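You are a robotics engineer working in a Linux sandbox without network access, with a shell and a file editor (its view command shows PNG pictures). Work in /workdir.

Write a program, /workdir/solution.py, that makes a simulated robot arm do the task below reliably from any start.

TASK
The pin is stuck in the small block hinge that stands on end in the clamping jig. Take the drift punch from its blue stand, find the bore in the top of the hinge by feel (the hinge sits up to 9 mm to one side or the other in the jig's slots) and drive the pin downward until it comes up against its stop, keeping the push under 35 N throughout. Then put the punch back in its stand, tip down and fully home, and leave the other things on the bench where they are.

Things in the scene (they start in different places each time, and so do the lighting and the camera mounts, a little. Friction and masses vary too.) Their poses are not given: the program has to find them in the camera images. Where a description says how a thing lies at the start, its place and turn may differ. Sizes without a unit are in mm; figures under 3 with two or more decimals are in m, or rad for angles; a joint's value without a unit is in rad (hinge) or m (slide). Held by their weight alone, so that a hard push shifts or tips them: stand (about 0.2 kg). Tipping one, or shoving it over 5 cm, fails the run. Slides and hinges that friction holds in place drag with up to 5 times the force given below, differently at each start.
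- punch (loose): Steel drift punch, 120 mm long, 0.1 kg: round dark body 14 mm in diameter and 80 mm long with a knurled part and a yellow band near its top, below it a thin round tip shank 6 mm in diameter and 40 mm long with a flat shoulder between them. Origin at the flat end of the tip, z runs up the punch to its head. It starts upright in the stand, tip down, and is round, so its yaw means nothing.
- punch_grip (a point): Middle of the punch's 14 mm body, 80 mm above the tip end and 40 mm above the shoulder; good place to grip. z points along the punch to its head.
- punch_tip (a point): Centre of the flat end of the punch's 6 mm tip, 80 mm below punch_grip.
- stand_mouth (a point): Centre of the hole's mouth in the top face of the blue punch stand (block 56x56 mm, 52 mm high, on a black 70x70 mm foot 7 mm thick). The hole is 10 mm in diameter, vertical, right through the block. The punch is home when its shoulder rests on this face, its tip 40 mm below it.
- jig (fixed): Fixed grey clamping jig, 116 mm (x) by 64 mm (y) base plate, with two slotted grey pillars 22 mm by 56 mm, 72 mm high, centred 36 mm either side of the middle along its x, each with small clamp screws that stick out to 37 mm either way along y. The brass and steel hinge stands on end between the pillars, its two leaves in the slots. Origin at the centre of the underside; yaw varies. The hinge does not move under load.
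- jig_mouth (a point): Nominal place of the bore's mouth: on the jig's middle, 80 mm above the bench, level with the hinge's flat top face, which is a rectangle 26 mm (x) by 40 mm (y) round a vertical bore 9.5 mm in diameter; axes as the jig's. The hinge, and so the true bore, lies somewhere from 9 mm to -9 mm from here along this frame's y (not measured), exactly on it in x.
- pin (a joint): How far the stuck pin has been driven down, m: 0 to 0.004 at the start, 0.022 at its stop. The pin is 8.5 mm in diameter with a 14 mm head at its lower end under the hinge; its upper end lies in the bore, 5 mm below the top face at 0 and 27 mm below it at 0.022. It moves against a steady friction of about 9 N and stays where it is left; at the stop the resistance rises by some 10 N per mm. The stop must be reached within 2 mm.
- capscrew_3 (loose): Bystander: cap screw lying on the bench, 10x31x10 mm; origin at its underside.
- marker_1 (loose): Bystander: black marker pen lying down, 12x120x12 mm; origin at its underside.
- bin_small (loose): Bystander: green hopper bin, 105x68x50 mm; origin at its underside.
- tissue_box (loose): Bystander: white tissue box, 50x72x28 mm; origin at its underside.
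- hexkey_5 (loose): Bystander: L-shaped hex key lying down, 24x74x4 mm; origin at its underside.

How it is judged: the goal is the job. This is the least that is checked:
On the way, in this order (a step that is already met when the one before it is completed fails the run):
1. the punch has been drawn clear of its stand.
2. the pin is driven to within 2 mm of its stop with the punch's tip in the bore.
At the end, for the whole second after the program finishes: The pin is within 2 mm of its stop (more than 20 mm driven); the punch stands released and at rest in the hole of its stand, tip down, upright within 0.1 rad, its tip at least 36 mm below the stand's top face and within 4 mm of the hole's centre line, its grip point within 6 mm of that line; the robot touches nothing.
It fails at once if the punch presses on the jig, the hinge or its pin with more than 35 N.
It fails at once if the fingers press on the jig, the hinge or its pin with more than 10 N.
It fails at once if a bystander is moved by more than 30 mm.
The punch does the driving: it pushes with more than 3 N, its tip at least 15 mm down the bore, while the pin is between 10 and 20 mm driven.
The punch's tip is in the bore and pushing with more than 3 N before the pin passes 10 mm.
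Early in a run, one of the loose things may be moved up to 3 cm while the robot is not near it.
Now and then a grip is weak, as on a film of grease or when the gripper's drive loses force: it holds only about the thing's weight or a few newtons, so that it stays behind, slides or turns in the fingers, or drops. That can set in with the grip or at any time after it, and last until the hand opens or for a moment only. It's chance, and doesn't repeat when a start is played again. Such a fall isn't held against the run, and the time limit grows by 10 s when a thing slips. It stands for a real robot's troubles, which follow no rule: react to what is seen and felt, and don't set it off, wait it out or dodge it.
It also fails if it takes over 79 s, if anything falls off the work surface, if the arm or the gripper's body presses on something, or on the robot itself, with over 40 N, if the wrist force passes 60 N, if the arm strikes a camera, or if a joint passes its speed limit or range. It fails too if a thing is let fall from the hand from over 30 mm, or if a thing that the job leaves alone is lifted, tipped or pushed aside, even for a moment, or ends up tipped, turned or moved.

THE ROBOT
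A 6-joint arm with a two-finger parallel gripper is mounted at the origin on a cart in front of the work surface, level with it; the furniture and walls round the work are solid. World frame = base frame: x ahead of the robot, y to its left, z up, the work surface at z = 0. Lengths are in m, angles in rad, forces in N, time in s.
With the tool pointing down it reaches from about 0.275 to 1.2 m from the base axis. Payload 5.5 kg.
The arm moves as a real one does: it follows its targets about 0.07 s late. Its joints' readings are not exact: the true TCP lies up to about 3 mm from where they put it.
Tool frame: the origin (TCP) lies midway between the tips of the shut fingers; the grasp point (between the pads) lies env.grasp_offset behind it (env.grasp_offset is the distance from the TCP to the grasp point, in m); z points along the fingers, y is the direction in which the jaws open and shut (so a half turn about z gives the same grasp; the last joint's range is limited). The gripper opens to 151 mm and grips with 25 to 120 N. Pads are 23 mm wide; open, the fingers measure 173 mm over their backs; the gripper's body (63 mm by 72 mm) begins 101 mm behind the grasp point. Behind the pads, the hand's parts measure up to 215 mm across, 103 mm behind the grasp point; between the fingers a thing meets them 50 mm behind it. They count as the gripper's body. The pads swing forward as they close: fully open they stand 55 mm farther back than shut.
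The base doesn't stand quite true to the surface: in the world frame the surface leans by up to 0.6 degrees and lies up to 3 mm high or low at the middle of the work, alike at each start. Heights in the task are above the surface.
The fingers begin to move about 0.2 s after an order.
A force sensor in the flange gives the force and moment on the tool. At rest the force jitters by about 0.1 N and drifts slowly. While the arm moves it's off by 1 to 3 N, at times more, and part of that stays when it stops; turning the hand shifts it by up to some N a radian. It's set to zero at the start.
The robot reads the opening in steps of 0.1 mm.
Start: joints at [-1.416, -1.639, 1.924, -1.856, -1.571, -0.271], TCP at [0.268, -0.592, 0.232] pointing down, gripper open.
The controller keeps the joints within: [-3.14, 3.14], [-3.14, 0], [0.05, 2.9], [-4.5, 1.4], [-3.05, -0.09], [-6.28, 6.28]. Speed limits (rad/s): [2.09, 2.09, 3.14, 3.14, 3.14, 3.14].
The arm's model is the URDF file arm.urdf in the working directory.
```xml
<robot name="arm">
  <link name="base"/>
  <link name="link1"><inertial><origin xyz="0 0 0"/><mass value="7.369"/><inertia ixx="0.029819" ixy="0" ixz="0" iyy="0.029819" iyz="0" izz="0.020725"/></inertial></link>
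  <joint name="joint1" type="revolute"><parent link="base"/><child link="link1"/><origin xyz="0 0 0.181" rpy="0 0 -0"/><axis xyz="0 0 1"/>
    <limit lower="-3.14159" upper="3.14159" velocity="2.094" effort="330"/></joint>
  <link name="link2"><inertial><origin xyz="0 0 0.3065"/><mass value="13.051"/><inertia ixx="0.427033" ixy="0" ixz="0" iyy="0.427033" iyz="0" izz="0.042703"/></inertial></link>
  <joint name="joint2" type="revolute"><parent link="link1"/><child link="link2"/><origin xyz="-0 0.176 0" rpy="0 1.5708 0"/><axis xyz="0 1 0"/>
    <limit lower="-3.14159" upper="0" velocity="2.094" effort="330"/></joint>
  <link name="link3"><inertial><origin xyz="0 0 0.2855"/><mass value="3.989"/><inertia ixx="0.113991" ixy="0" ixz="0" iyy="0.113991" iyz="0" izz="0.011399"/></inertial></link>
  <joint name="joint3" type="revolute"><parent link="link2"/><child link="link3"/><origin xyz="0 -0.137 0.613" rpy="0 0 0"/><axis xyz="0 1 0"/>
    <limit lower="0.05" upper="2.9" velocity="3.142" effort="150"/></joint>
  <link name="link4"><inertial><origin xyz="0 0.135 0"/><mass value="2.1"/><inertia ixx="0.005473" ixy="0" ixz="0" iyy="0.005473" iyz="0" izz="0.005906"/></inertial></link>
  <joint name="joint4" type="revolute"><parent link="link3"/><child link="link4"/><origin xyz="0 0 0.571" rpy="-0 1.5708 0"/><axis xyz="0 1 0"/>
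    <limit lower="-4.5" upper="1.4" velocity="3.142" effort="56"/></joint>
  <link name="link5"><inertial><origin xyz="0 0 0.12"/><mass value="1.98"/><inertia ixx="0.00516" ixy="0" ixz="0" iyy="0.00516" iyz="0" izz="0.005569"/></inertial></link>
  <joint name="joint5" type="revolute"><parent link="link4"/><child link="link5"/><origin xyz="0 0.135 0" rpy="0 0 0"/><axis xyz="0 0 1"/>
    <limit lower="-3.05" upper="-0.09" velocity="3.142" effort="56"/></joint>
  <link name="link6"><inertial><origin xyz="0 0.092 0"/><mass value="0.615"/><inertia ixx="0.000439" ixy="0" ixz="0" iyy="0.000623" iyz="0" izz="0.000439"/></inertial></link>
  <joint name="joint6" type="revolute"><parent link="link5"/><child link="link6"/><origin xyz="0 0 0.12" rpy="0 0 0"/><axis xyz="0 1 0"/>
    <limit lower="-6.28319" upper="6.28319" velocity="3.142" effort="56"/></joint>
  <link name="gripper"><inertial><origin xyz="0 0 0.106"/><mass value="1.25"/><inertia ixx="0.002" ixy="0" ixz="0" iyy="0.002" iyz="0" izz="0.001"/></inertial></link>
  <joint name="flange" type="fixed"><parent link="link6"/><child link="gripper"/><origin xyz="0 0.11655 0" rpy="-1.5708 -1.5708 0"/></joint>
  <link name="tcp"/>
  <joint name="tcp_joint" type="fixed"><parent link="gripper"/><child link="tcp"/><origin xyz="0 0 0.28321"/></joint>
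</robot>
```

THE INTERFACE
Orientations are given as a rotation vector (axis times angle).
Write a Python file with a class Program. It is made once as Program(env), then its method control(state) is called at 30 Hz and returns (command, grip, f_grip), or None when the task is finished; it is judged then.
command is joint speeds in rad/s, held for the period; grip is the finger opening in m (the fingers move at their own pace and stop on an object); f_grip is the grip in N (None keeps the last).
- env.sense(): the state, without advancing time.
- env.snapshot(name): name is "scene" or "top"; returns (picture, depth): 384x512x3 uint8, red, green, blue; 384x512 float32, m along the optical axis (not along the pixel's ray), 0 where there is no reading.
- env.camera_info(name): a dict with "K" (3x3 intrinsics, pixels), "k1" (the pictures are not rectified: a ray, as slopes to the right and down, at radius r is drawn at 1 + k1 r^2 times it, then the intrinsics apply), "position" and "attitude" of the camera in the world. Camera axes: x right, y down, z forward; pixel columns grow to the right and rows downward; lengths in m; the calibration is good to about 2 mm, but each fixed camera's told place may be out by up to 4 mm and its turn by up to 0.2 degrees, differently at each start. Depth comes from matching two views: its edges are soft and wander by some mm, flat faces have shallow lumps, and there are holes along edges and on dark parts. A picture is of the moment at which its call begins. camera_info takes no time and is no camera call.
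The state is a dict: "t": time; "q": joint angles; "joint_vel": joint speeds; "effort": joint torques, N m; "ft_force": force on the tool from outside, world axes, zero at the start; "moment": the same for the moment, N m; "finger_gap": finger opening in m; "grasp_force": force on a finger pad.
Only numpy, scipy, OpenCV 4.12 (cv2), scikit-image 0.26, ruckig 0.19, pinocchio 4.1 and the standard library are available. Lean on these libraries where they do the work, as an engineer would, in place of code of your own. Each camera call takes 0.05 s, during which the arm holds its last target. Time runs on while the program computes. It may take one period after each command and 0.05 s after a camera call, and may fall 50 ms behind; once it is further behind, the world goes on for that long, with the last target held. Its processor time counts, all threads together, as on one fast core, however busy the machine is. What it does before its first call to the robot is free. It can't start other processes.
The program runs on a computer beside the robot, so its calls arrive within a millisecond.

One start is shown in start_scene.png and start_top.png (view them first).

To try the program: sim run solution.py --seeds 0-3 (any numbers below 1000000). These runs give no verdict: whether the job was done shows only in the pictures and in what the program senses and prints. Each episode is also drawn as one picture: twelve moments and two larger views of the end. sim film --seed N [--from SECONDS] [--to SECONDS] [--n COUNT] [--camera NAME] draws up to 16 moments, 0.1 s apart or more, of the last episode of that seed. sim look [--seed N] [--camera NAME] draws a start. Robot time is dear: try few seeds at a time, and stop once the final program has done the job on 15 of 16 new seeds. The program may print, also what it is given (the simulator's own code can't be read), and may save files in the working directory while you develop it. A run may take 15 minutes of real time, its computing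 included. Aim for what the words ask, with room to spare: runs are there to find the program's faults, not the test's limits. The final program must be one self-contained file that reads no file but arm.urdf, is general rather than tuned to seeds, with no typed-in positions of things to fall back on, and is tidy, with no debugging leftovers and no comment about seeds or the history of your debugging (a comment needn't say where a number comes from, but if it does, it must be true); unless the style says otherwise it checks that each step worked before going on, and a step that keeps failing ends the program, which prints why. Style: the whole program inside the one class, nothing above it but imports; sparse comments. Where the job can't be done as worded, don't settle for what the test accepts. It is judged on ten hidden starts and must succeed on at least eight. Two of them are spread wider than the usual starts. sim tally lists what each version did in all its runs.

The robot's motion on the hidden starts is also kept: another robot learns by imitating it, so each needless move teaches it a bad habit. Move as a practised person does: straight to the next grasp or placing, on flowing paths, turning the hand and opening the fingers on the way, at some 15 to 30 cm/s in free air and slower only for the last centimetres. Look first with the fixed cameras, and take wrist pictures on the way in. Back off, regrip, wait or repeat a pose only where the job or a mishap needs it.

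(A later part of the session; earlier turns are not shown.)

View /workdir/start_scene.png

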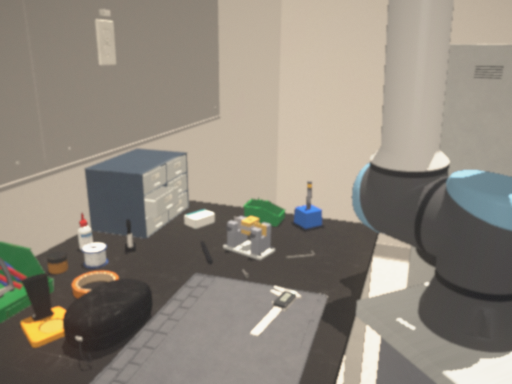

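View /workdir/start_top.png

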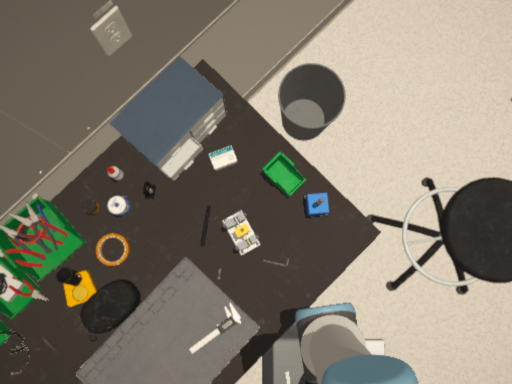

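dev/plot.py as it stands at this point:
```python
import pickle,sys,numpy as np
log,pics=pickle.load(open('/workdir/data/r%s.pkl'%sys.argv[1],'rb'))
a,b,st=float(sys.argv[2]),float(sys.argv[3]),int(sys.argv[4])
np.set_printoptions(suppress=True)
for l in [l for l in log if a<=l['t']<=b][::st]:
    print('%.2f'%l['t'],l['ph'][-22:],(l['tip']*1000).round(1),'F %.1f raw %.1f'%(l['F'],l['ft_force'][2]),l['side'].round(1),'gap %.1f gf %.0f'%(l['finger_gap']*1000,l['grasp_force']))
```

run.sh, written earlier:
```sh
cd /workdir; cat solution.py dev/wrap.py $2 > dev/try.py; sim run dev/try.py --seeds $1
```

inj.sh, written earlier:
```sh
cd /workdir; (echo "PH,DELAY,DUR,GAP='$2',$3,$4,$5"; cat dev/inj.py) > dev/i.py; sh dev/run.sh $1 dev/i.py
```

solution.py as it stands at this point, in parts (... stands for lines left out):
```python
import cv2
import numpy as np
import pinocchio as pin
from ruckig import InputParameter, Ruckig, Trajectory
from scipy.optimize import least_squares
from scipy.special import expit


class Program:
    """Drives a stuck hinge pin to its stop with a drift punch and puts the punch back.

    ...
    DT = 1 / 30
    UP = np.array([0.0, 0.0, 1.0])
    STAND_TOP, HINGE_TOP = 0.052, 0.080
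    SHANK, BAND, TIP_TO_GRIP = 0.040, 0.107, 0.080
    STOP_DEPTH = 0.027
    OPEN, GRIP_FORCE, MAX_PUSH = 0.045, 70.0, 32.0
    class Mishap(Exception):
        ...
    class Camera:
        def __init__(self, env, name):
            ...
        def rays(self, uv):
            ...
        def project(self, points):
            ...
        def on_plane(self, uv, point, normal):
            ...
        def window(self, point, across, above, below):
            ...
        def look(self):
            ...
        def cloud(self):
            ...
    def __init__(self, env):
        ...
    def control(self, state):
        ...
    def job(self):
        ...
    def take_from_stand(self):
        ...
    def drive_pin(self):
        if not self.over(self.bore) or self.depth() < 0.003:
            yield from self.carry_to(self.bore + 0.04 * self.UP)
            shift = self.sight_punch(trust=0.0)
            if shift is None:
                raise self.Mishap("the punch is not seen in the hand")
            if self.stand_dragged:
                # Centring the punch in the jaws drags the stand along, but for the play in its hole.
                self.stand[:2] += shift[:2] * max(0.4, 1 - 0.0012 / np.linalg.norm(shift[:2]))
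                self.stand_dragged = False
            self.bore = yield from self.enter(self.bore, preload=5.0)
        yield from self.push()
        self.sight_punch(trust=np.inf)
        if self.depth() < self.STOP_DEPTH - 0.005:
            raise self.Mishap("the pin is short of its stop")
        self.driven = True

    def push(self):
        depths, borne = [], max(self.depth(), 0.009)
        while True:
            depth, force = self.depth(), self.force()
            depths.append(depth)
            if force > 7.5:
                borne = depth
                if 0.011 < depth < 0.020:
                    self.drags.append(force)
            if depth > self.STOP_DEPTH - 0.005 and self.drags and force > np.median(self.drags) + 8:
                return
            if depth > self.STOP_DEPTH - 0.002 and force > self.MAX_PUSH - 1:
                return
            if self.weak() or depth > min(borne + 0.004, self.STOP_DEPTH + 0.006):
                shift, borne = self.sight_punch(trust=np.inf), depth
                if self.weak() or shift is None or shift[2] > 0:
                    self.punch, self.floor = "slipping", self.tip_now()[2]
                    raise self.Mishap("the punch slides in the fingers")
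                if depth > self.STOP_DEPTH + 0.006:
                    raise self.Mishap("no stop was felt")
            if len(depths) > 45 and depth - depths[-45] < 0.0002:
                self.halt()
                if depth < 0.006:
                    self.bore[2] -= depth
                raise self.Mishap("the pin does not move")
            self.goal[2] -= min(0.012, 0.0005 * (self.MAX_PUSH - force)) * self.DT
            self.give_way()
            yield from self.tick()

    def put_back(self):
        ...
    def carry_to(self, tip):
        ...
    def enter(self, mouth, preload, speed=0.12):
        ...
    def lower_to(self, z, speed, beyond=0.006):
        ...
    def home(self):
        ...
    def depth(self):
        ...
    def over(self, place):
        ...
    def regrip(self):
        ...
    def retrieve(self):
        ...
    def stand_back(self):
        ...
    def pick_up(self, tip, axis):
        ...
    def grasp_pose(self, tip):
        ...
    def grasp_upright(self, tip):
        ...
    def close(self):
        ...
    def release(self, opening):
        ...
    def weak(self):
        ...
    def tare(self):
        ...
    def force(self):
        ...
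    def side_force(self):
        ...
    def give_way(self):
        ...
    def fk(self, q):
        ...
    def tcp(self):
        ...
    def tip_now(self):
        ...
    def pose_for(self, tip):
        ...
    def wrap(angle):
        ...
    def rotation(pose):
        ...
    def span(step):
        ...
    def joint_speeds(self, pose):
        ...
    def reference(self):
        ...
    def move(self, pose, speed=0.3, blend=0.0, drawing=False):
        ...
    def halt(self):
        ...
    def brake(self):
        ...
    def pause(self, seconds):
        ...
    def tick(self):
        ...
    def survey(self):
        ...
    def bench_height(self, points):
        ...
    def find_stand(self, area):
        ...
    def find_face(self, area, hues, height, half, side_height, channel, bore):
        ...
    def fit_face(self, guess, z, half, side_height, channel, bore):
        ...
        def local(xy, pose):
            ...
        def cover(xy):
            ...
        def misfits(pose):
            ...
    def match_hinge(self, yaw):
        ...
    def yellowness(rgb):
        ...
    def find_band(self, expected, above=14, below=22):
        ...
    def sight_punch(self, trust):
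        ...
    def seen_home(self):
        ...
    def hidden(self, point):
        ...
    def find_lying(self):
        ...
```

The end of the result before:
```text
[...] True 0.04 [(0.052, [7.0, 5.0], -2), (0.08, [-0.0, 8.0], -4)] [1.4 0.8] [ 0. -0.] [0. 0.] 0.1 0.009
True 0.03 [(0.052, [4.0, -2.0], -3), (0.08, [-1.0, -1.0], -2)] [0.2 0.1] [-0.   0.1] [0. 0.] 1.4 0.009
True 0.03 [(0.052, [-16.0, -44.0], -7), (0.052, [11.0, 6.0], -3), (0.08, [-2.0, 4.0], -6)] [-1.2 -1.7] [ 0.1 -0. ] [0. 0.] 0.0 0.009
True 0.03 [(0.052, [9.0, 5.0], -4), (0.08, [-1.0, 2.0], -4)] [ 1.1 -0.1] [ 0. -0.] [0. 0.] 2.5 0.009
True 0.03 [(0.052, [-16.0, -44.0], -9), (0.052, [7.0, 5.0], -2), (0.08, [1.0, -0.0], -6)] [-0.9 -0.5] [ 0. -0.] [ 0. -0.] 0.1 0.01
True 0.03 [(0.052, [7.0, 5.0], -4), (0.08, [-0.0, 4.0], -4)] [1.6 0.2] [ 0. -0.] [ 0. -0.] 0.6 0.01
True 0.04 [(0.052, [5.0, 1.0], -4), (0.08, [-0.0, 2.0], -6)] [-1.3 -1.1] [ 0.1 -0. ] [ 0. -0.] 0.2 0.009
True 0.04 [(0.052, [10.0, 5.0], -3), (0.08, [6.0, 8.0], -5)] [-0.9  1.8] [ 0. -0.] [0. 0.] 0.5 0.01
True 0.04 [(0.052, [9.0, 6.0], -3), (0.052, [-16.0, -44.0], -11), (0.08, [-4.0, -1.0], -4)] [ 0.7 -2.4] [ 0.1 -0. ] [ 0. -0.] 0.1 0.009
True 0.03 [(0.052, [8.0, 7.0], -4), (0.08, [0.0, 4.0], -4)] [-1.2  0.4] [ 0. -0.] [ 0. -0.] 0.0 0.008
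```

```bash
cd /workdir; cat > dev/e5.py <<'E'
exec(open('dev/ed.py').read())
rep("        depths, borne = [], max(self.depth(), 0.009)\n",'''        """Drives the pin until the force rises well above its drag, near the depth of the stop."""
        depths, borne, looked = [], max(self.depth(), 0.009), False
''')
rep('''            if depth > self.STOP_DEPTH - 0.005 and self.drags and force > np.median(self.drags) + 8:
                return
            if depth > self.STOP_DEPTH - 0.002 and force > self.MAX_PUSH - 1:
                return
''','''            if self.drags and force > np.median(self.drags) + 8:
                if not looked:
                    self.sight_punch(trust=np.inf)
                    looked = True
                if self.depth() > self.STOP_DEPTH - 0.005:
                    return
            if depth > self.STOP_DEPTH - 0.002 and force > self.MAX_PUSH - 1:
                return
''')
rep('''        self.sight_punch(trust=np.inf)
        if self.depth() < self.STOP_DEPTH - 0.005:
            raise self.Mishap("the pin is short of its stop")
        self.driven = True
''','''        print(f"Stop felt with the tip {1000 * self.depth():.1f} mm down the bore, at {self.force():.0f} N.")
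        self.driven = True
''')
save()
E
python dev/e5.py; cat > dev/mv.py <<'E'
_W = Program
class Program(_W):
    def survey(s):
        r=super().survey(); s.stand=s.stand+[.022,-.02,0]; return r
    def push(s):
        s.tip=s.tip+[0,0,.008]
        return (yield from super().push())
E
sh dev/run.sh 106,123 dev/mv.py | grep -v drawn; sh dev/inj.sh 4 push/push 0.7 99 0.01395 | grep -v drawn
```

```text
seed 106: ran (17.22 s)
  peaks (forces smoothed over 0.04 s; joint_speed as a share of its limit): {'wrist_N': 22.01, 'joint_speed': 0.3}
  printed:
      stand 0.0 [544.6  69.1  49.1]
      stand 2.6 [545.   69.9  49.1]
        band [-0.6 -1.4  2. ]
      sight 5.7 [-0.6 -1.4  0. ]
      enter 5.7 +1.5s [516. 288.  76.] moved [0. 0. 0.]
        band [0.3 0.7 1.7]
      sight 10.3 [0. 0. 0.]
      push 3.1s med 11.9 end 21.5 depth 27.2 side 2.5
    Stop felt with the tip 27.2 mm down the bore, at 21 N.
        band [-0.1 -0.2  1.2]
      sight 11.9 [-0. -0.  0.]
      enter 11.9 +1.5s [545.  69.  49.] moved [0. 0. 0.]
        band [0.2 0.4 0.8]
    Pin driven to its stop, punch back in its stand.
    /workdir/data/r8507.pkl
seed 123: ran (15.95 s)
  peaks (forces smoothed over 0.04 s; joint_speed as a share of its limit): {'wrist_N': 23.84, 'joint_speed': 0.31}
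  printed:
      stand 0.0 [489.3  -6.6  53.7]
      stand 2.3 [489.2  -6.6  53.7]
        band [2.3 3.7 0.9]
      sight 5.3 [2.3 3.7 0. ]
      enter 5.3 +1.5s [409. 157.  81.] moved [0. 0. 0.]
        band [ 0.9  1.4 -7.2]
      sight 9.3 [ 0.   0.  -7.2]
      push 2.5s med 12.0 end 22.4 depth 27.2 side 3.8
    Stop felt with the tip 27.2 mm down the bore, at 22 N.
        band [-0.1 -0.1  0.2]
      sight 10.7 [-0. -0.  0.]
      enter 10.7 +1.6s [491.  -4.  54.] moved [0. 0. 0.]
        band [1.7 2.3 1.3]
    Pin driven to its stop, punch back in its stand.
    /workdir/data/r74712.pkl
2 run
seed 4: ran (17.43 s)
  peaks (forces smoothed over 0.04 s; joint_speed as a share of its limit): {'wrist_N': 24.02, 'joint_speed': 0.32}
  printed:
      stand 0.0 [474.8 -38.4  51.1]
      stand 2.2 [474.8 -38.3  51.1]
        band [-0.2 -0.4 -0.7]
      sight 5.4 [-0.2 -0.4 -0. ]
      enter 5.4 +1.5s [547. 243.  77.] moved [0. 0. 0.]
      INJECT 7.6
        band [-0.1 -0.3 -0.2]
      sight 7.8 [-0. -0. -0.]
    8.2 s: the punch slides in the fingers
        band [-0.  -0.1 -0.8]
      sight 10.3 [-0. -0. -0.]
      push 1.6s med 11.2 end 22.3 depth 26.7 side 3.1
    Stop felt with the tip 26.7 mm down the bore, at 22 N.
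        band [-0.3 -0.4  0.2]
      sight 12.1 [-0. -0.  0.]
      enter 12.1 +1.5s [475. -39.  51.] moved [0. 0. 0.]
        band [-0.1 -0.1  0.5]
    Pin driven to its stop, punch back in its stand.
    /workdir/data/r65593.pkl
1 run
```

```bash
cd /workdir; python dev/plot.py 8507 7 10.5 3
```

```text
7.00 drive_pin/enter/enter [515.8 288.   75. ] F 0.2 raw -0.8 [-0.  0.] gap 11.3 gf 50
7.10 drive_pin/enter/enter [515.8 288.   74. ] F 0.5 raw -0.5 [-0.  0.] gap 11.3 gf 50
7.20 ive_pin/push/push/push [515.8 288.   81. ] F 0.5 raw -0.5 [-0.1  0. ] gap 11.3 gf 50
7.30 ive_pin/push/push/push [515.9 288.   80. ] F 0.9 raw -0.2 [-0.  0.] gap 11.3 gf 50
7.40 ive_pin/push/push/push [516.  288.   78.9] F 6.0 raw 4.9 [-0.8 -1. ] gap 11.4 gf 50
7.50 ive_pin/push/push/push [516.3 288.   78. ] F 6.2 raw 5.1 [-0.6 -1.2] gap 11.4 gf 50
7.60 ive_pin/push/push/push [516.3 288.   76.8] F 5.9 raw 4.9 [-0.7 -1.1] gap 11.4 gf 50
7.70 ive_pin/push/push/push [516.3 287.9  75.6] F 6.1 raw 5.0 [-0.6 -1. ] gap 11.4 gf 50
7.80 ive_pin/push/push/push [516.3 287.9  74.5] F 5.9 raw 4.9 [-0.6 -1. ] gap 11.4 gf 50
7.90 ive_pin/push/push/push [516.3 287.9  73.3] F 5.9 raw 4.9 [-0.5 -1. ] gap 11.4 gf 50
8.00 ive_pin/push/push/push [516.3 287.9  72.1] F 5.4 raw 4.4 [-0.5 -0.9] gap 11.4 gf 50
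8.10 ive_pin/push/push/push [516.4 287.9  71. ] F 12.1 raw 11.1 [-1.9 -1.7] gap 10.4 gf 72
8.20 ive_pin/push/push/push [516.6 287.9  70.1] F 11.7 raw 10.7 [-2.  -1.2] gap 10.4 gf 72
8.30 ive_pin/push/push/push [516.6 287.9  69.2] F 11.9 raw 10.9 [-1.8 -1. ] gap 10.4 gf 72
8.40 ive_pin/push/push/push [516.5 287.9  68.2] F 11.9 raw 10.8 [-1.6 -0.8] gap 10.4 gf 72
8.50 ive_pin/push/push/push [516.5 287.9  67.2] F 11.9 raw 10.8 [-1.4 -0.8] gap 10.4 gf 72
8.60 ive_pin/push/push/push [516.5 287.9  66.2] F 11.9 raw 10.8 [-1.3 -0.7] gap 10.4 gf 72
8.70 ive_pin/push/push/push [516.4 287.9  65.2] F 11.9 raw 10.8 [-1.2 -0.7] gap 10.4 gf 72
8.80 ive_pin/push/push/push [516.4 287.9  64.2] F 12.0 raw 11.0 [-1.1 -0.7] gap 10.4 gf 72
8.90 ive_pin/push/push/push [516.4 287.9  63.2] F 11.9 raw 10.8 [-1.  -0.6] gap 10.4 gf 72
9.00 ive_pin/push/push/push [516.4 287.9  62.2] F 11.6 raw 10.6 [-1.  -0.6] gap 10.4 gf 72
9.10 ive_pin/push/push/push [516.4 287.9  61.2] F 12.0 raw 10.9 [-0.9 -0.6] gap 10.4 gf 72
9.20 ive_pin/push/push/push [516.4 287.9  60.2] F 12.2 raw 11.1 [-0.9 -0.6] gap 10.4 gf 72
9.30 ive_pin/push/push/push [516.4 287.9  59.2] F 12.4 raw 11.3 [-0.9 -0.6] gap 10.4 gf 72
9.40 ive_pin/push/push/push [516.3 287.9  58.2] F 12.2 raw 11.2 [-0.8 -0.6] gap 10.4 gf 72
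9.50 ive_pin/push/push/push [516.3 287.9  57.2] F 12.0 raw 11.0 [-0.8 -0.6] gap 10.4 gf 72
9.60 ive_pin/push/push/push [516.3 287.9  56.2] F 11.9 raw 10.9 [-0.8 -0.6] gap 10.4 gf 72
9.70 ive_pin/push/push/push [516.3 287.9  55.2] F 11.7 raw 10.6 [-0.8 -0.7] gap 10.4 gf 72
9.80 ive_pin/push/push/push [516.3 287.9  54.2] F 11.7 raw 10.7 [-0.8 -0.7] gap 10.4 gf 72
9.90 ive_pin/push/push/push [516.3 287.9  53.2] F 12.2 raw 11.1 [-0.8 -0.7] gap 10.4 gf 72
10.00 ive_pin/push/push/push [516.3 287.9  52.2] F 12.4 raw 11.3 [-0.8 -0.7] gap 10.4 gf 72
10.10 ive_pin/push/push/push [516.3 287.9  51.2] F 12.0 raw 11.0 [-0.8 -0.7] gap 10.4 gf 72
10.20 ive_pin/push/push/push [516.3 287.9  50.2] F 12.2 raw 11.2 [-0.8 -0.8] gap 10.4 gf 72
10.30 ive_pin/push/push/push [516.3 287.9  49.3] F 17.8 raw 16.7 [-1.8 -1.5] gap 10.4 gf 73
10.45 put_back/carry_to/move [516.9 288.   49.1] F 21.9 raw 20.9 [-3.4 -1.3] gap 10.4 gf 74
```

```bash
cd /workdir; sed -n '/    def rotation/,$p' solution.py; awk 'length>120{print FILENAME": "FNR": "length}' solution.py
```

```text
    def rotation(pose):
        return pin.exp3(np.r_[pose[3:5], 0.0]) @ pin.rpy.rpyToMatrix(np.pi, 0.0, pose[5])

    @staticmethod
    def span(step):
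        return max(np.linalg.norm(step[:3]), 0.35 * np.linalg.norm(step[3:]))

    def joint_speeds(self, pose):
        q, R = self.q.copy(), self.rotation(pose)
        for _ in range(3):
            hand = self.fk(q)
            J = pin.computeFrameJacobian(self.model, self.data, q, self.tcp_frame, pin.LOCAL_WORLD_ALIGNED)
            error = np.r_[pose[:3] - hand.translation, pin.log3(R @ hand.rotation.T)]
            q += np.linalg.solve(J.T @ J + 1e-5 * np.eye(6), J.T @ error)
        q = np.clip(q, self.model.lowerPositionLimit + 0.03, self.model.upperPositionLimit - 0.03)
        speeds = (q - self.q) / self.DT
        speeds /= max(1.0, np.max(np.abs(speeds) / (0.7 * self.model.velocityLimit)))
        self.q += speeds * self.DT
        return speeds

    def reference(self):
        self.legs = [leg for leg in self.legs if self.clock - leg[0] < leg[2].duration]
        return self.goal - sum(way * profile.at_time(self.clock - t0)[0][0] for t0, way, profile in self.legs)

    def move(self, pose, speed=0.3, blend=0.0, drawing=False):
        """Adds a straight leg to those under way and returns when only blend of the way is left."""
        step = pose - self.goal
        length = max(self.span(step), 1e-6)
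        limits, profile = InputParameter(1), Trajectory(1)
        limits.current_position, limits.target_position = [length], [0.0]
        limits.max_velocity, limits.max_acceleration, limits.max_jerk = [speed], [0.8], [6.0]
        Ruckig(1).calculate(limits, profile)
        self.legs.append((self.clock, step / length, profile))
        self.goal = pose.copy()
        load = self.state["ft_force"][2]
        while self.span(self.goal - self.reference()) > blend:
            yield from self.tick()
            load += 0.1 * (self.state["ft_force"][2] - load)
            if step[2] < 0 and self.state["ft_force"][2] - load > 9:
                self.halt()
                raise self.Mishap("something is in the way")
            if drawing and self.weak():
                yield from self.brake()
                if self.weak():
                    self.punch = "slipping"
                    raise self.Mishap("the grip is weak")
                yield from self.move(pose, speed, blend, drawing)

    def halt(self):
        self.goal = np.r_[self.tcp(), self.reference()[3:]]
        self.legs, self.sent, self.stride = [], self.goal.copy(), np.zeros(6)

    def brake(self):
        stride, self.goal, self.legs = self.stride, self.sent.copy(), []
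        for share in np.linspace(0.8, 0, 5):
            self.goal += share * stride
            yield
        yield from self.pause(0.1)

    def pause(self, seconds):
        for _ in range(round(seconds / self.DT)):
            yield

    def tick(self):
        yield
        if self.punch in ("held", "slipping") and self.state["finger_gap"] < 0.002:
            self.punch = "lost"
            raise self.Mishap("the punch has left the fingers")

    # Vision

    def survey(self):
        """Finds the bench, the stand and the bore. Returns whether it did."""
        self.top.look()
        points = self.top.cloud()[::3, ::3].reshape(-1, 3)
        points = points[(np.abs(points[:, 2]) < 0.015) & (np.hypot(points[:, 0], points[:, 1]) > 0.3)]
        terms, keep = np.c_[points[:, :2], np.ones(len(points))], slice(None)
        for _ in range(3):
            self.bench = np.linalg.lstsq(terms[keep], points[keep, 2], rcond=None)[0]
            keep = np.abs(terms @ self.bench - points[:, 2]) < 0.006
        self.first_picture = self.top.rgb.astype(np.float32)
        self.stand = self.find_stand(np.s_[:, :])
        found = self.find_face(np.s_[:, :], (12, 40), self.HINGE_TOP, (0.020, 0.013), 0.008, [0.5, 0.5, -1], 0.00475)
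        if self.stand is None or found is None:
            return False
        self.bore, hinge_yaw = found
        self.side.look()
        self.side_shift = self.match_hinge(hinge_yaw)
        return True

    def bench_height(self, points):
        return points[..., :2] @ self.bench[:2] + self.bench[2]

    def find_stand(self, area):
        found = self.find_face(area, (95, 122), self.STAND_TOP, (0.028, 0.028), 0.045, [-1, 0, 1], None)
        return found and found[0]

    def find_face(self, area, hues, height, half, side_height, channel, bore):
        """Centre and yaw of a block's coloured top face in the top picture, or None."""
        top, half = self.top, np.array(half)
        mask = cv2.inRange(cv2.cvtColor(top.rgb[area], cv2.COLOR_RGB2HSV), (hues[0], 85, 60), (hues[1], 255, 255))
        uv = top.pixels[area]
        _, labels, stats, _ = cv2.connectedComponentsWithStats(cv2.morphologyEx(mask, cv2.MORPH_OPEN, np.ones((3, 3))))
        best = None
        for k in np.flatnonzero((stats[:, 4] > 50) & (stats[:, 4] < 900)):
            blob = uv[labels == k]
            depth = top.depth[blob[:, 1], blob[:, 0]]
            if np.count_nonzero(depth) < 20:
                continue
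            middle = np.median((top.rays(blob) * depth[:, None])[depth > 0], axis=0) + top.position
            z = self.bench_height(middle) + height
            flat = top.on_plane(blob, z * self.UP, self.UP)[:, :2]
            centre, size, turn = cv2.minAreaRect(np.float32(flat * 1000))
            excess = np.sort(size)[::-1] / 1000 - 2 * half
            # Side faces and blur make the blob larger than the face.
            misfit = np.abs(excess - 0.008).max()
            if abs(middle[2] - z) < 0.016 and misfit < (0.018 if best is None else best[0]):
                best = misfit, np.r_[np.array(centre) / 1000, np.radians(turn + 90 * (size[0] < size[1]))], z
        if best is None:
            return None
        _, pose, z = best
        for _ in range(2):
            pose = self.fit_face(pose, z, half, side_height, channel, bore)
        return np.r_[pose[:2], z], pose[2]

    def fit_face(self, guess, z, half, side_height, channel, bore):
        """Fits a blurred drawing of the block to one colour channel round its outline."""
        top = self.top

        def local(xy, pose):
            return (xy - pose[:2]) @ pin.rpy.rpyToMatrix(0.0, 0.0, pose[2])[:2, :2]

        def cover(xy):
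            return expit((half - np.abs(xy)) / 0.0011).prod(axis=1)

        uv = top.pixels[top.window(np.r_[guess[:2], z], 20, 20, 20)].reshape(-1, 2)
        edge = (np.abs(local(top.on_plane(uv, z * self.UP, self.UP)[:, :2], guess)) - half).max(axis=1)
        uv = uv[(edge < 0.008) & (edge > (-1 if bore else -0.008))]
        upper, lower = (top.on_plane(uv, h * self.UP, self.UP)[:, :2] for h in (z, z - side_height))
        colour = top.rgb[uv[:, 1], uv[:, 0]] @ np.array(channel, float)

        def misfits(pose):
            xy = local(upper, pose)
            face = cover(xy)
            parts = [np.ones(len(xy)), face, np.maximum(cover(local(lower, pose)) - face, 0)]
            if bore:
                parts.append(expit((bore - np.hypot(*xy.T)) / 0.0011))
            parts = np.column_stack(parts)
            return parts @ np.linalg.lstsq(parts, colour, rcond=1e-4)[0] - colour

        return least_squares(misfits, guess, x_scale=[0.001, 0.001, 0.03], loss="soft_l1", f_scale=8, max_nfev=7).x

    def match_hinge(self, yaw):
        """Pixels by which the side camera shows the hinge's cap away from where the top camera puts it."""
        corners = np.array([[x, y, z] for x in (-0.02, 0.02) for y in (-0.013, 0.013) for z in (-0.007, 0)])
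        corners = corners @ pin.rpy.rpyToMatrix(0.0, 0.0, yaw).T + self.bore
        hull = cv2.convexHull(np.float32(self.side.project(corners)))[:, 0].astype(float)
        edges = np.roll(hull, -1, axis=0) - hull
        normals = edges[:, ::-1] * [1, -1] / np.linalg.norm(edges, axis=1, keepdims=True)
        area = self.side.window(self.bore, 18, 10, 9)
        uv, brass = self.side.pixels[area].reshape(-1, 1, 2), self.yellowness(self.side.rgb[area]).ravel()
        brass = np.clip(2 * brass / np.percentile(brass, 95) - 0.5, 0, 1)
        return least_squares(lambda shift: expit(-((uv - shift - hull) * normals).sum(-1).max(1) / 0.4) - brass,
                             [0, 0], bounds=(-8, 8), method="dogbox").x

    @staticmethod
    def yellowness(rgb):
        return np.minimum(rgb[..., 0], 1.3 * rgb[..., 1]) - rgb[..., 2]

    def find_band(self, expected, above=14, below=22):
        """The punch's yellow band near expected in the side picture, placed at expected's distance, or None."""
        area = self.side.window(expected, 10, above, below)
        rgb = self.side.rgb[area].astype(float)
        weight = np.clip(self.yellowness(rgb) / (rgb[..., 0] + 20) - 0.38, 0, None) * (rgb[..., 0] > rgb[..., 1])
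        _, labels, stats, _ = cv2.connectedComponentsWithStats(np.uint8(weight > 0))
        k = labels.flat[np.argmax(weight)]
        if k == 0 or not 6 <= stats[k, 4] <= 60:
            return None
        uv = np.average(self.side.pixels[area][labels == k], axis=0, weights=weight[labels == k])
        return self.side.on_plane(uv - self.side_shift, expected, (expected - self.side.position) * [1, 1, 0])

    def sight_punch(self, trust):
        """Corrects self.tip from the side picture, sideways only if by more than trust. None if not seen."""
        expected = self.tip_now() + self.BAND * self.UP
        self.side.look()
        band = self.find_band(expected)
        if band is None:
            return None
        shift = band - expected
        shift[:2] *= np.linalg.norm(shift[:2]) > trust
        shift[2] *= abs(shift[2]) > 0.003
        self.tip += shift
        return shift

    def seen_home(self):
        expected = self.home() + self.BAND * self.UP
        band = self.find_band(expected, above=8, below=8)
        return band is not None and abs(band[2] - expected[2]) < 0.006 and np.linalg.norm(band - expected) < 0.015

    def hidden(self, point):
        depth = self.side.depth[self.side.window(point, 5, 2, 2)]
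        return np.any((depth > 0) & (depth < (point - self.side.position) @ self.side.R[:, 2] - 0.15))

    def find_lying(self):
        """Tip and direction (towards the head) of the punch lying on the bench, or None."""
        top = self.top
        rgb = top.rgb.astype(np.float32)
        change = np.minimum(np.abs(rgb - self.first_picture).sum(axis=2), 120)
        new_yellow = (self.yellowness(rgb) > 0.45 * (rgb[..., 0] + 20)) & (change > 60) & (rgb[..., 0] > rgb[..., 1] - 10)
        _, _, stats, centres = cv2.connectedComponentsWithStats(np.uint8(new_yellow))
        turns = np.radians(np.arange(360))
        axes = np.c_[np.cos(turns), np.sin(turns), np.zeros(360)]
        best, best_score = None, 20
        for uv in centres[(stats[:, 4] > 4) & (stats[:, 4] < 60)]:
            band = top.on_plane(uv, np.zeros(3), self.UP)
            band = top.on_plane(uv, (self.bench_height(band) + 0.007) * self.UP, self.UP)
            line = band - axes[:, None] * np.linspace(0.01, 0.1, 30)[:, None]
            middle, left, right = (
                cv2.remap(change, np.float32(top.project(line + side * np.cross(axes, self.UP)[:, None])), None,
                          cv2.INTER_LINEAR) for side in (0, 0.013, -0.013))
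            scores = cv2.GaussianBlur(np.tile((middle - (left + right) / 2).mean(axis=1), 3)[None], (0, 0), 1.5)[0, 360:720]
            if scores.max() > best_score:
                axis = axes[np.argmax(scores)]
                best, best_score = (band - self.BAND * axis, axis), scores.max()
        return best
solution.py: 637: 122
solution.py: 649: 124
```

```bash
cd /workdir; cat > dev/e6.py <<'E'
exec(open('dev/ed.py').read())
rep('''        new_yellow = (self.yellowness(rgb) > 0.45 * (rgb[..., 0] + 20)) & (change > 60) & (rgb[..., 0] > rgb[..., 1] - 10)
        _, _, stats, centres = cv2.connectedComponentsWithStats(np.uint8(new_yellow))
''','''        yellow = (self.yellowness(rgb) > 0.45 * (rgb[..., 0] + 20)) & (rgb[..., 0] > rgb[..., 1] - 10)
        _, _, stats, centres = cv2.connectedComponentsWithStats(np.uint8(yellow & (change > 60)))
''')
rep('''            scores = cv2.GaussianBlur(np.tile((middle - (left + right) / 2).mean(axis=1), 3)[None], (0, 0), 1.5)[0, 360:720]
''','''            scores = gaussian_filter1d((middle - (left + right) / 2).mean(axis=1), 1.5, mode="wrap")
''')
rep("from scipy.optimize","from scipy.ndimage import gaussian_filter1d\nfrom scipy.optimize")
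save()
E
python dev/e6.py; sim run solution.py --seeds 1000-1007 | grep -v printed
```

```bash
cd /workdir; sim run solution.py --seeds 1008-1015 | grep -v printed; sim tally | tail -3
```

```text
seed 1000: ran (19.4 s, 0.05 s of it while the program computed)
  peaks (forces smoothed over 0.04 s; joint_speed as a share of its limit): {'wrist_N': 23.41, 'joint_speed': 0.3}
    Stop felt with the tip 27.7 mm down the bore, at 22 N.
    10.4 s: the grip is weak
    Pin driven to its stop, punch back in its stand.
seed 1001: ran (18.82 s, 0.07 s of it while the program computed)
  peaks (forces smoothed over 0.04 s; joint_speed as a share of its limit): {'wrist_N': 23.07, 'joint_speed': 0.36}
    4.8 s: the grip is weak
    Stop felt with the tip 26.2 mm down the bore, at 21 N.
    Pin driven to its stop, punch back in its stand.
seed 1002: ran (15.88 s)
  peaks (forces smoothed over 0.04 s; joint_speed as a share of its limit): {'wrist_N': 21.48, 'joint_speed': 0.33}
    Stop felt with the tip 26.9 mm down the bore, at 21 N.
    Pin driven to its stop, punch back in its stand.
seed 1003: ran (16.18 s)
  peaks (forces smoothed over 0.04 s; joint_speed as a share of its limit): {'wrist_N': 22.02, 'joint_speed': 0.35}
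    Stop felt with the tip 27.4 mm down the bore, at 20 N.
    Pin driven to its stop, punch back in its stand.
seed 1004: ran (15.85 s)
  peaks (forces smoothed over 0.04 s; joint_speed as a share of its limit): {'wrist_N': 22.99, 'joint_speed': 0.32}
    Stop felt with the tip 26.6 mm down the bore, at 22 N.
    Pin driven to its stop, punch back in its stand.
seed 1005: ran (16.15 s)
  peaks (forces smoothed over 0.04 s; joint_speed as a share of its limit): {'wrist_N': 22.31, 'joint_speed': 0.32}
    Stop felt with the tip 26.8 mm down the bore, at 21 N.
    Pin driven to its stop, punch back in its stand.
seed 1006: ran (16.45 s)
  peaks (forces smoothed over 0.04 s; joint_speed as a share of its limit): {'wrist_N': 21.52, 'joint_speed': 0.35}
    Stop felt with the tip 25.7 mm down the bore, at 21 N.
    Pin driven to its stop, punch back in its stand.
seed 1007: ran (16.52 s)
  peaks (forces smoothed over 0.04 s; joint_speed as a share of its limit): {'wrist_N': 23.5, 'joint_speed': 0.3}
    Stop felt with the tip 27.6 mm down the bore, at 22 N.
    Pin driven to its stop, punch back in its stand.
seed 1000 drawn, picture: /workdir/pics/film_121_1000.png
seed 1001 drawn, picture: /workdir/pics/film_121_1001.png
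seed 1002 drawn, picture: /workdir/pics/film_121_1002.png
seed 1003 drawn, picture: /workdir/pics/film_121_1003.png
seed 1004 drawn, picture: /workdir/pics/film_121_1004.png
seed 1005 drawn, picture: /workdir/pics/film_121_1005.png
seed 1006 drawn, picture: /workdir/pics/film_121_1006.png
seed 1007 drawn, picture: /workdir/pics/film_121_1007.png
8 run
```

```text
seed 1008: ran (16.28 s)
  peaks (forces smoothed over 0.04 s; joint_speed as a share of its limit): {'wrist_N': 22.28, 'joint_speed': 0.33}
    Stop felt with the tip 25.9 mm down the bore, at 21 N.
    Pin driven to its stop, punch back in its stand.
seed 1009: ran (15.85 s)
  peaks (forces smoothed over 0.04 s; joint_speed as a share of its limit): {'wrist_N': 22.26, 'joint_speed': 0.32}
    Stop felt with the tip 26.6 mm down the bore, at 21 N.
    Pin driven to its stop, punch back in its stand.
seed 1010: ran (16.12 s)
  peaks (forces smoothed over 0.04 s; joint_speed as a share of its limit): {'wrist_N': 22.21, 'joint_speed': 0.3}
    Stop felt with the tip 26.7 mm down the bore, at 22 N.
    Pin driven to its stop, punch back in its stand.
seed 1011: ran (16.75 s)
  peaks (forces smoothed over 0.04 s; joint_speed as a share of its limit): {'wrist_N': 23.26, 'joint_speed': 0.31}
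    Stop felt with the tip 27.2 mm down the bore, at 23 N.
    Pin driven to its stop, punch back in its stand.
seed 1012: ran (16.42 s)
  peaks (forces smoothed over 0.04 s; joint_speed as a share of its limit): {'wrist_N': 24.16, 'joint_speed': 0.31}
    Stop felt with the tip 26.8 mm down the bore, at 22 N.
    Pin driven to its stop, punch back in its stand.
seed 1013: ran (16.08 s)
  peaks (forces smoothed over 0.04 s; joint_speed as a share of its limit): {'wrist_N': 22.17, 'joint_speed': 0.33}
    Stop felt with the tip 26.0 mm down the bore, at 21 N.
    Pin driven to its stop, punch back in its stand.
seed 1014: ran (17.9 s)
  peaks (forces smoothed over 0.04 s; joint_speed as a share of its limit): {'wrist_N': 23.19, 'joint_speed': 0.36}
    10.3 s: the punch slides in the fingers
    Stop felt with the tip 26.8 mm down the bore, at 21 N.
    Pin driven to its stop, punch back in its stand.
seed 1015: ran (16.73 s, 0.05 s of it while the program computed)
  peaks (forces smoothed over 0.04 s; joint_speed as a share of its limit): {'wrist_N': 21.78, 'joint_speed': 0.31}
    Stop felt with the tip 27.6 mm down the bore, at 20 N.
    Pin driven to its stop, punch back in its stand.
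seed 1008 drawn, picture: /workdir/pics/film_129_1008.png
seed 1009 drawn, picture: /workdir/pics/film_129_1009.png
seed 1010 drawn, picture: /workdir/pics/film_129_1010.png
seed 1011 drawn, picture: /workdir/pics/film_129_1011.png
seed 1012 drawn, picture: /workdir/pics/film_129_1012.png
seed 1013 drawn, picture: /workdir/pics/film_129_1013.png
seed 1014 drawn, picture: /workdir/pics/film_129_1014.png
seed 1015 drawn, picture: /workdir/pics/film_129_1015.png
8 run
version 19, dev/try.py: 2 runs, on seeds 106,123; peak wrist force 24 N, highest fall 0 mm, largest shift of a thing to be left alone 0 mm
version 20, dev/try.py: 1 runs, on seeds 4; peak wrist force 24 N, highest fall 0 mm, largest shift of a thing to be left alone 0 mm
version 21, solution.py as it stands: 16 runs, on seeds 1000-1015; peak wrist force 24 N, highest fall 0 mm, largest shift of a thing to be left alone 0 mm
```

```bash
cd /workdir; python - <<'E'
import cv2,glob,numpy as np
t=[cv2.resize(cv2.imread(f)[850:1010,790:1030],None,fx=2,fy=2,interpolation=cv2.INTER_CUBIC) for f in sorted(glob.glob('pics/film_12[19]_10*.png'))]
cv2.imwrite('pics/a.png',cv2.convertScaleAbs(np.vstack([np.hstack(t[i:i+4]) for i in range(0,16,4)]),alpha=1.7))
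E
sh dev/inj.sh 13 drive_pin/carry_to 0.75 0.4 0.0145 | grep -v -e band -e sight; sim tally | cut -c1-170
```

View /workdir/pics/a.png

```text
seed 13: ran (39.87 s, 0.05 s of it while the program computed)
  peaks (forces smoothed over 0.04 s; joint_speed as a share of its limit): {'wrist_N': 22.3, 'joint_speed': 0.5}
  printed:
      stand 0.0 [539.4  65.5  56.2]
      stand 2.6 [538.8  65.8  56.2]
      INJECT 4.8
    5.7 s: the punch has left the fingers
      stand 8.2 [539.3  65.5  56.2]
      lying 8.2 (array([553.2, 181.5,   9.8]), array([0.16, 0.99, 0.  ]))
      lying 8.6 (array([553.6, 181.3,   9.8]), array([0.16, 0.99, 0.  ]))
      enter 17.1 +2.8s [539.  65.  56.] moved [-3.7 -0.6  3.7]
      stand 23.9 [539.6  65.8  56.1]
      enter 27.1 +1.5s [562. 342.  83.] moved [-0.2  0.3  0.8]
      push 2.5s med 11.3 end 21.1 depth 27.2 side 3.6
    Stop felt with the tip 27.2 mm down the bore, at 21 N.
      enter 32.8 +3.2s [540.  67.  56.] moved [-3.7 -1.6  0.4]
    Pin driven to its stop, punch back in its stand.
    /workdir/data/r12610.pkl
seed 13 drawn, picture: /workdir/pics/film_130_13.png
1 run
versions 1-10: 46 runs
version 11, dev/try.py: 1 runs, on seeds 11; peak wrist force 24 N, highest fall 0 mm, largest shift of a thing to be left alone 0 mm
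version 12, dev/try.py: 1 runs, on seeds 4; peak wrist force 27 N, highest fall 0 mm, largest shift of a thing to be left alone 0 mm
version 13, dev/try.py: 1 runs, on seeds 2; peak wrist force 22 N, highest fall 0 mm, largest shift of a thing to be left alone 0 mm
version 14, dev/try.py: 1 runs, on seeds 6; peak wrist force 23 N, highest fall 19 mm, largest shift of a thing to be left alone 0 mm
version 15, dev/try.py: 2 runs, on seeds 3,9; peak wrist force 23 N, highest fall 86 mm, largest shift of a thing to be left alone 0 mm
version 16, dev/try.py: 2 runs, on seeds 7,13; peak wrist force 23 N, highest fall 0 mm, largest shift of a thing to be left alone 0 mm
version 17, dev/try.py: 8 runs, on seeds 20-27; peak wrist force 24 N, highest fall 0 mm, largest shift of a thing to be left alone 0 mm
version 18, dev/look.py: 48 runs, on seeds 100-147; peak wrist force 0 N, highest fall 0 mm, largest shift of a thing to be left alone 0 mm
version 19, dev/try.py: 2 runs, on seeds 106,123; peak wrist force 24 N, highest fall 0 mm, largest shift of a thing to be left alone 0 mm
version 20, dev/try.py: 1 runs, on seeds 4; peak wrist force 24 N, highest fall 0 mm, largest shift of a thing to be left alone 0 mm
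version 21, solution.py as it stands: 16 runs, on seeds 1000-1015; peak wrist force 24 N, highest fall 0 mm, largest shift of a thing to be left alone 0 mm
version 22, dev/try.py: 1 runs, on seeds 13; peak wrist force 22 N, highest fall 93 mm, largest shift of a thing to be left alone 0 mm
```

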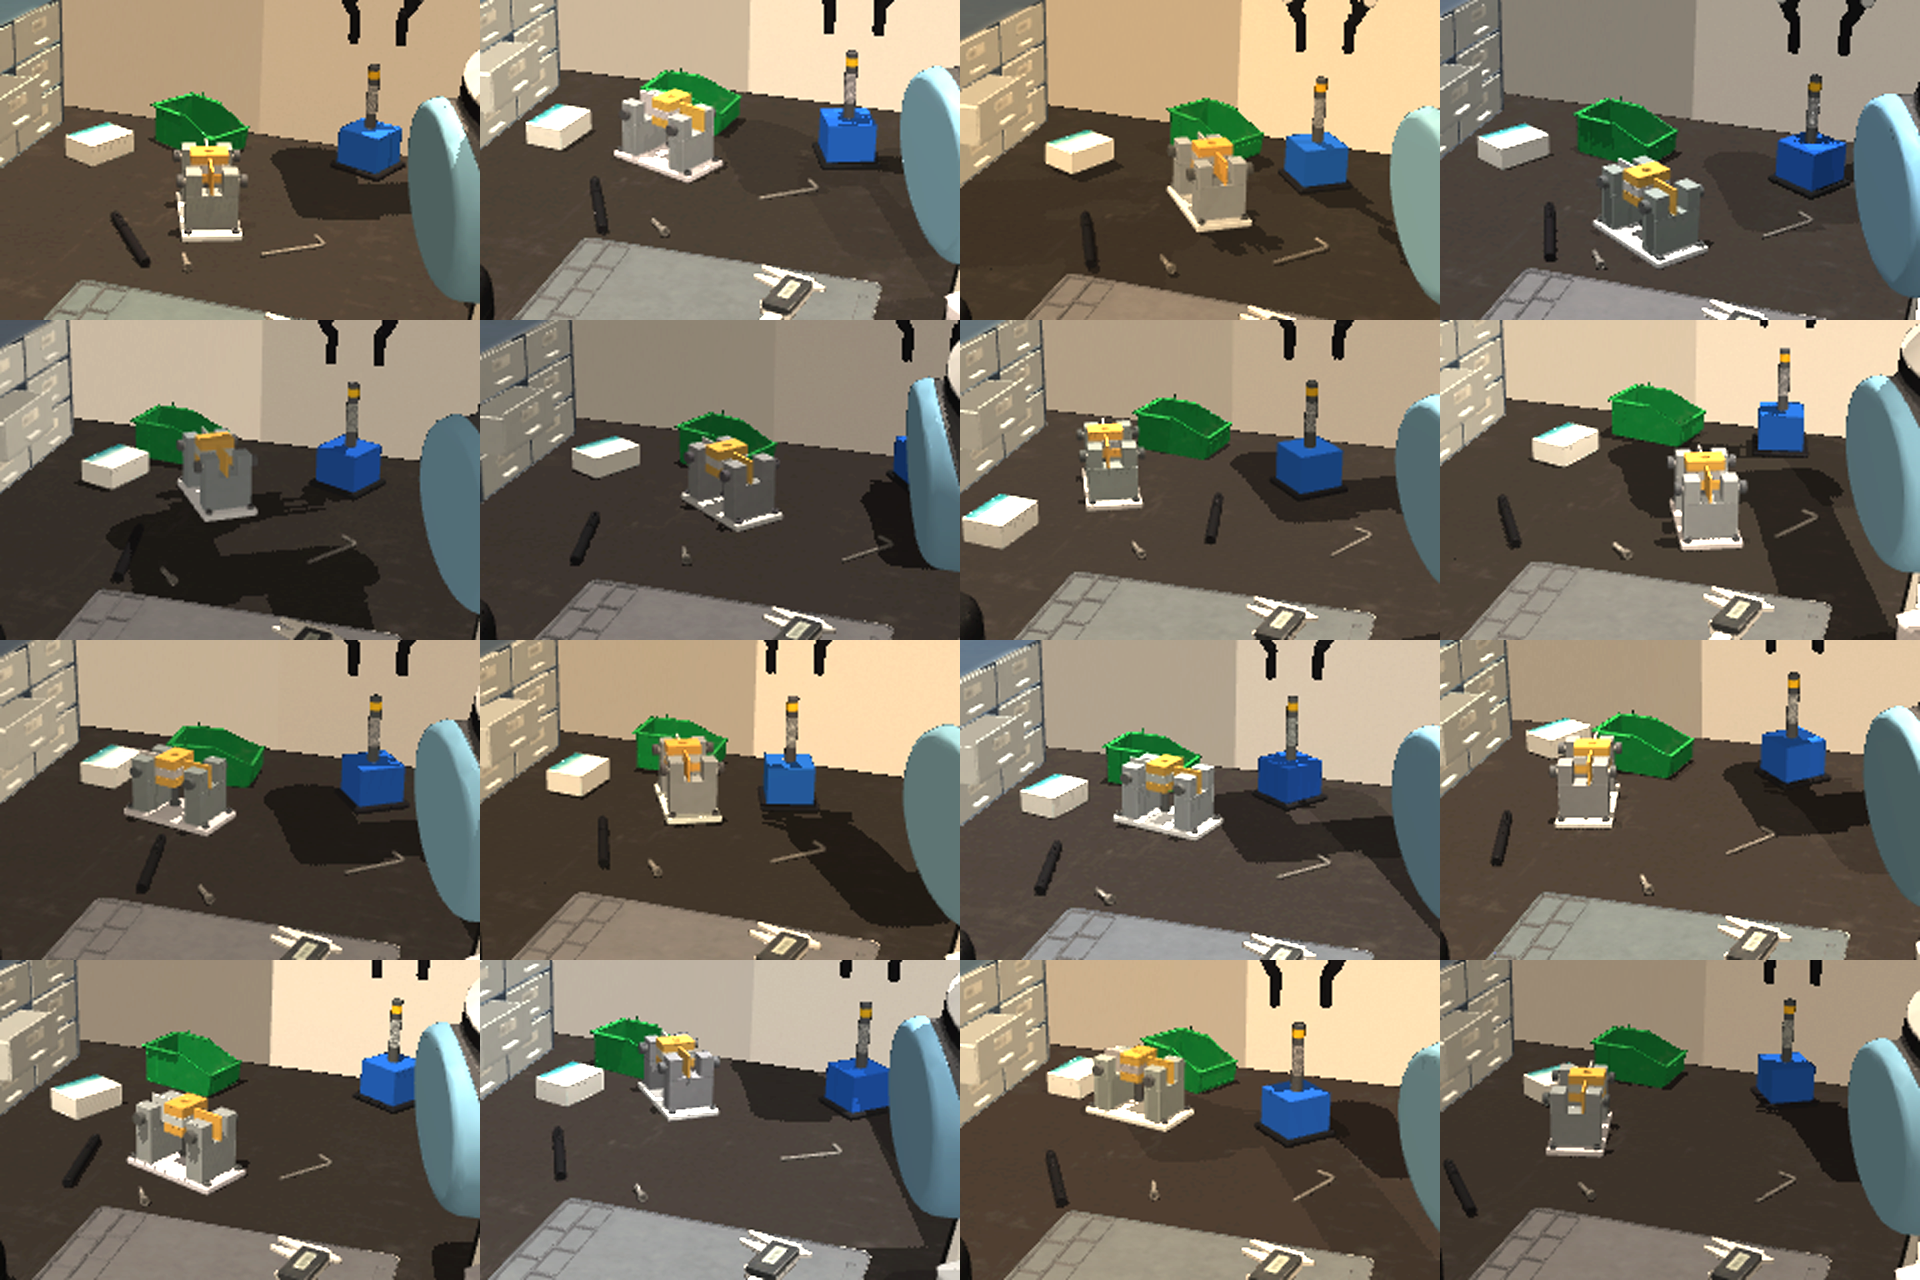

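View /workdir/pics/film_121_1005.png

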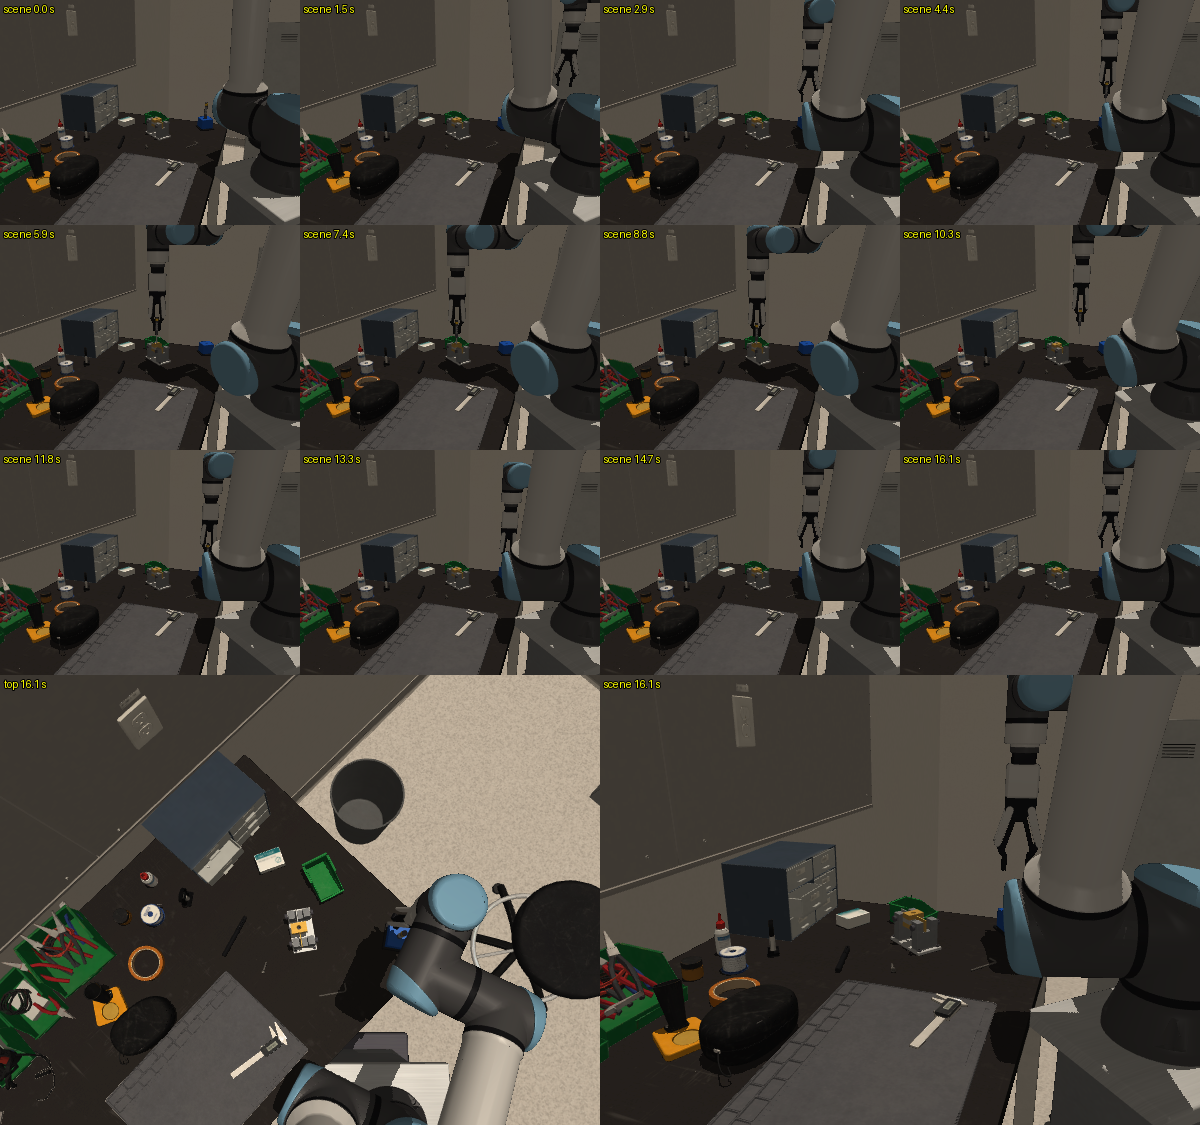

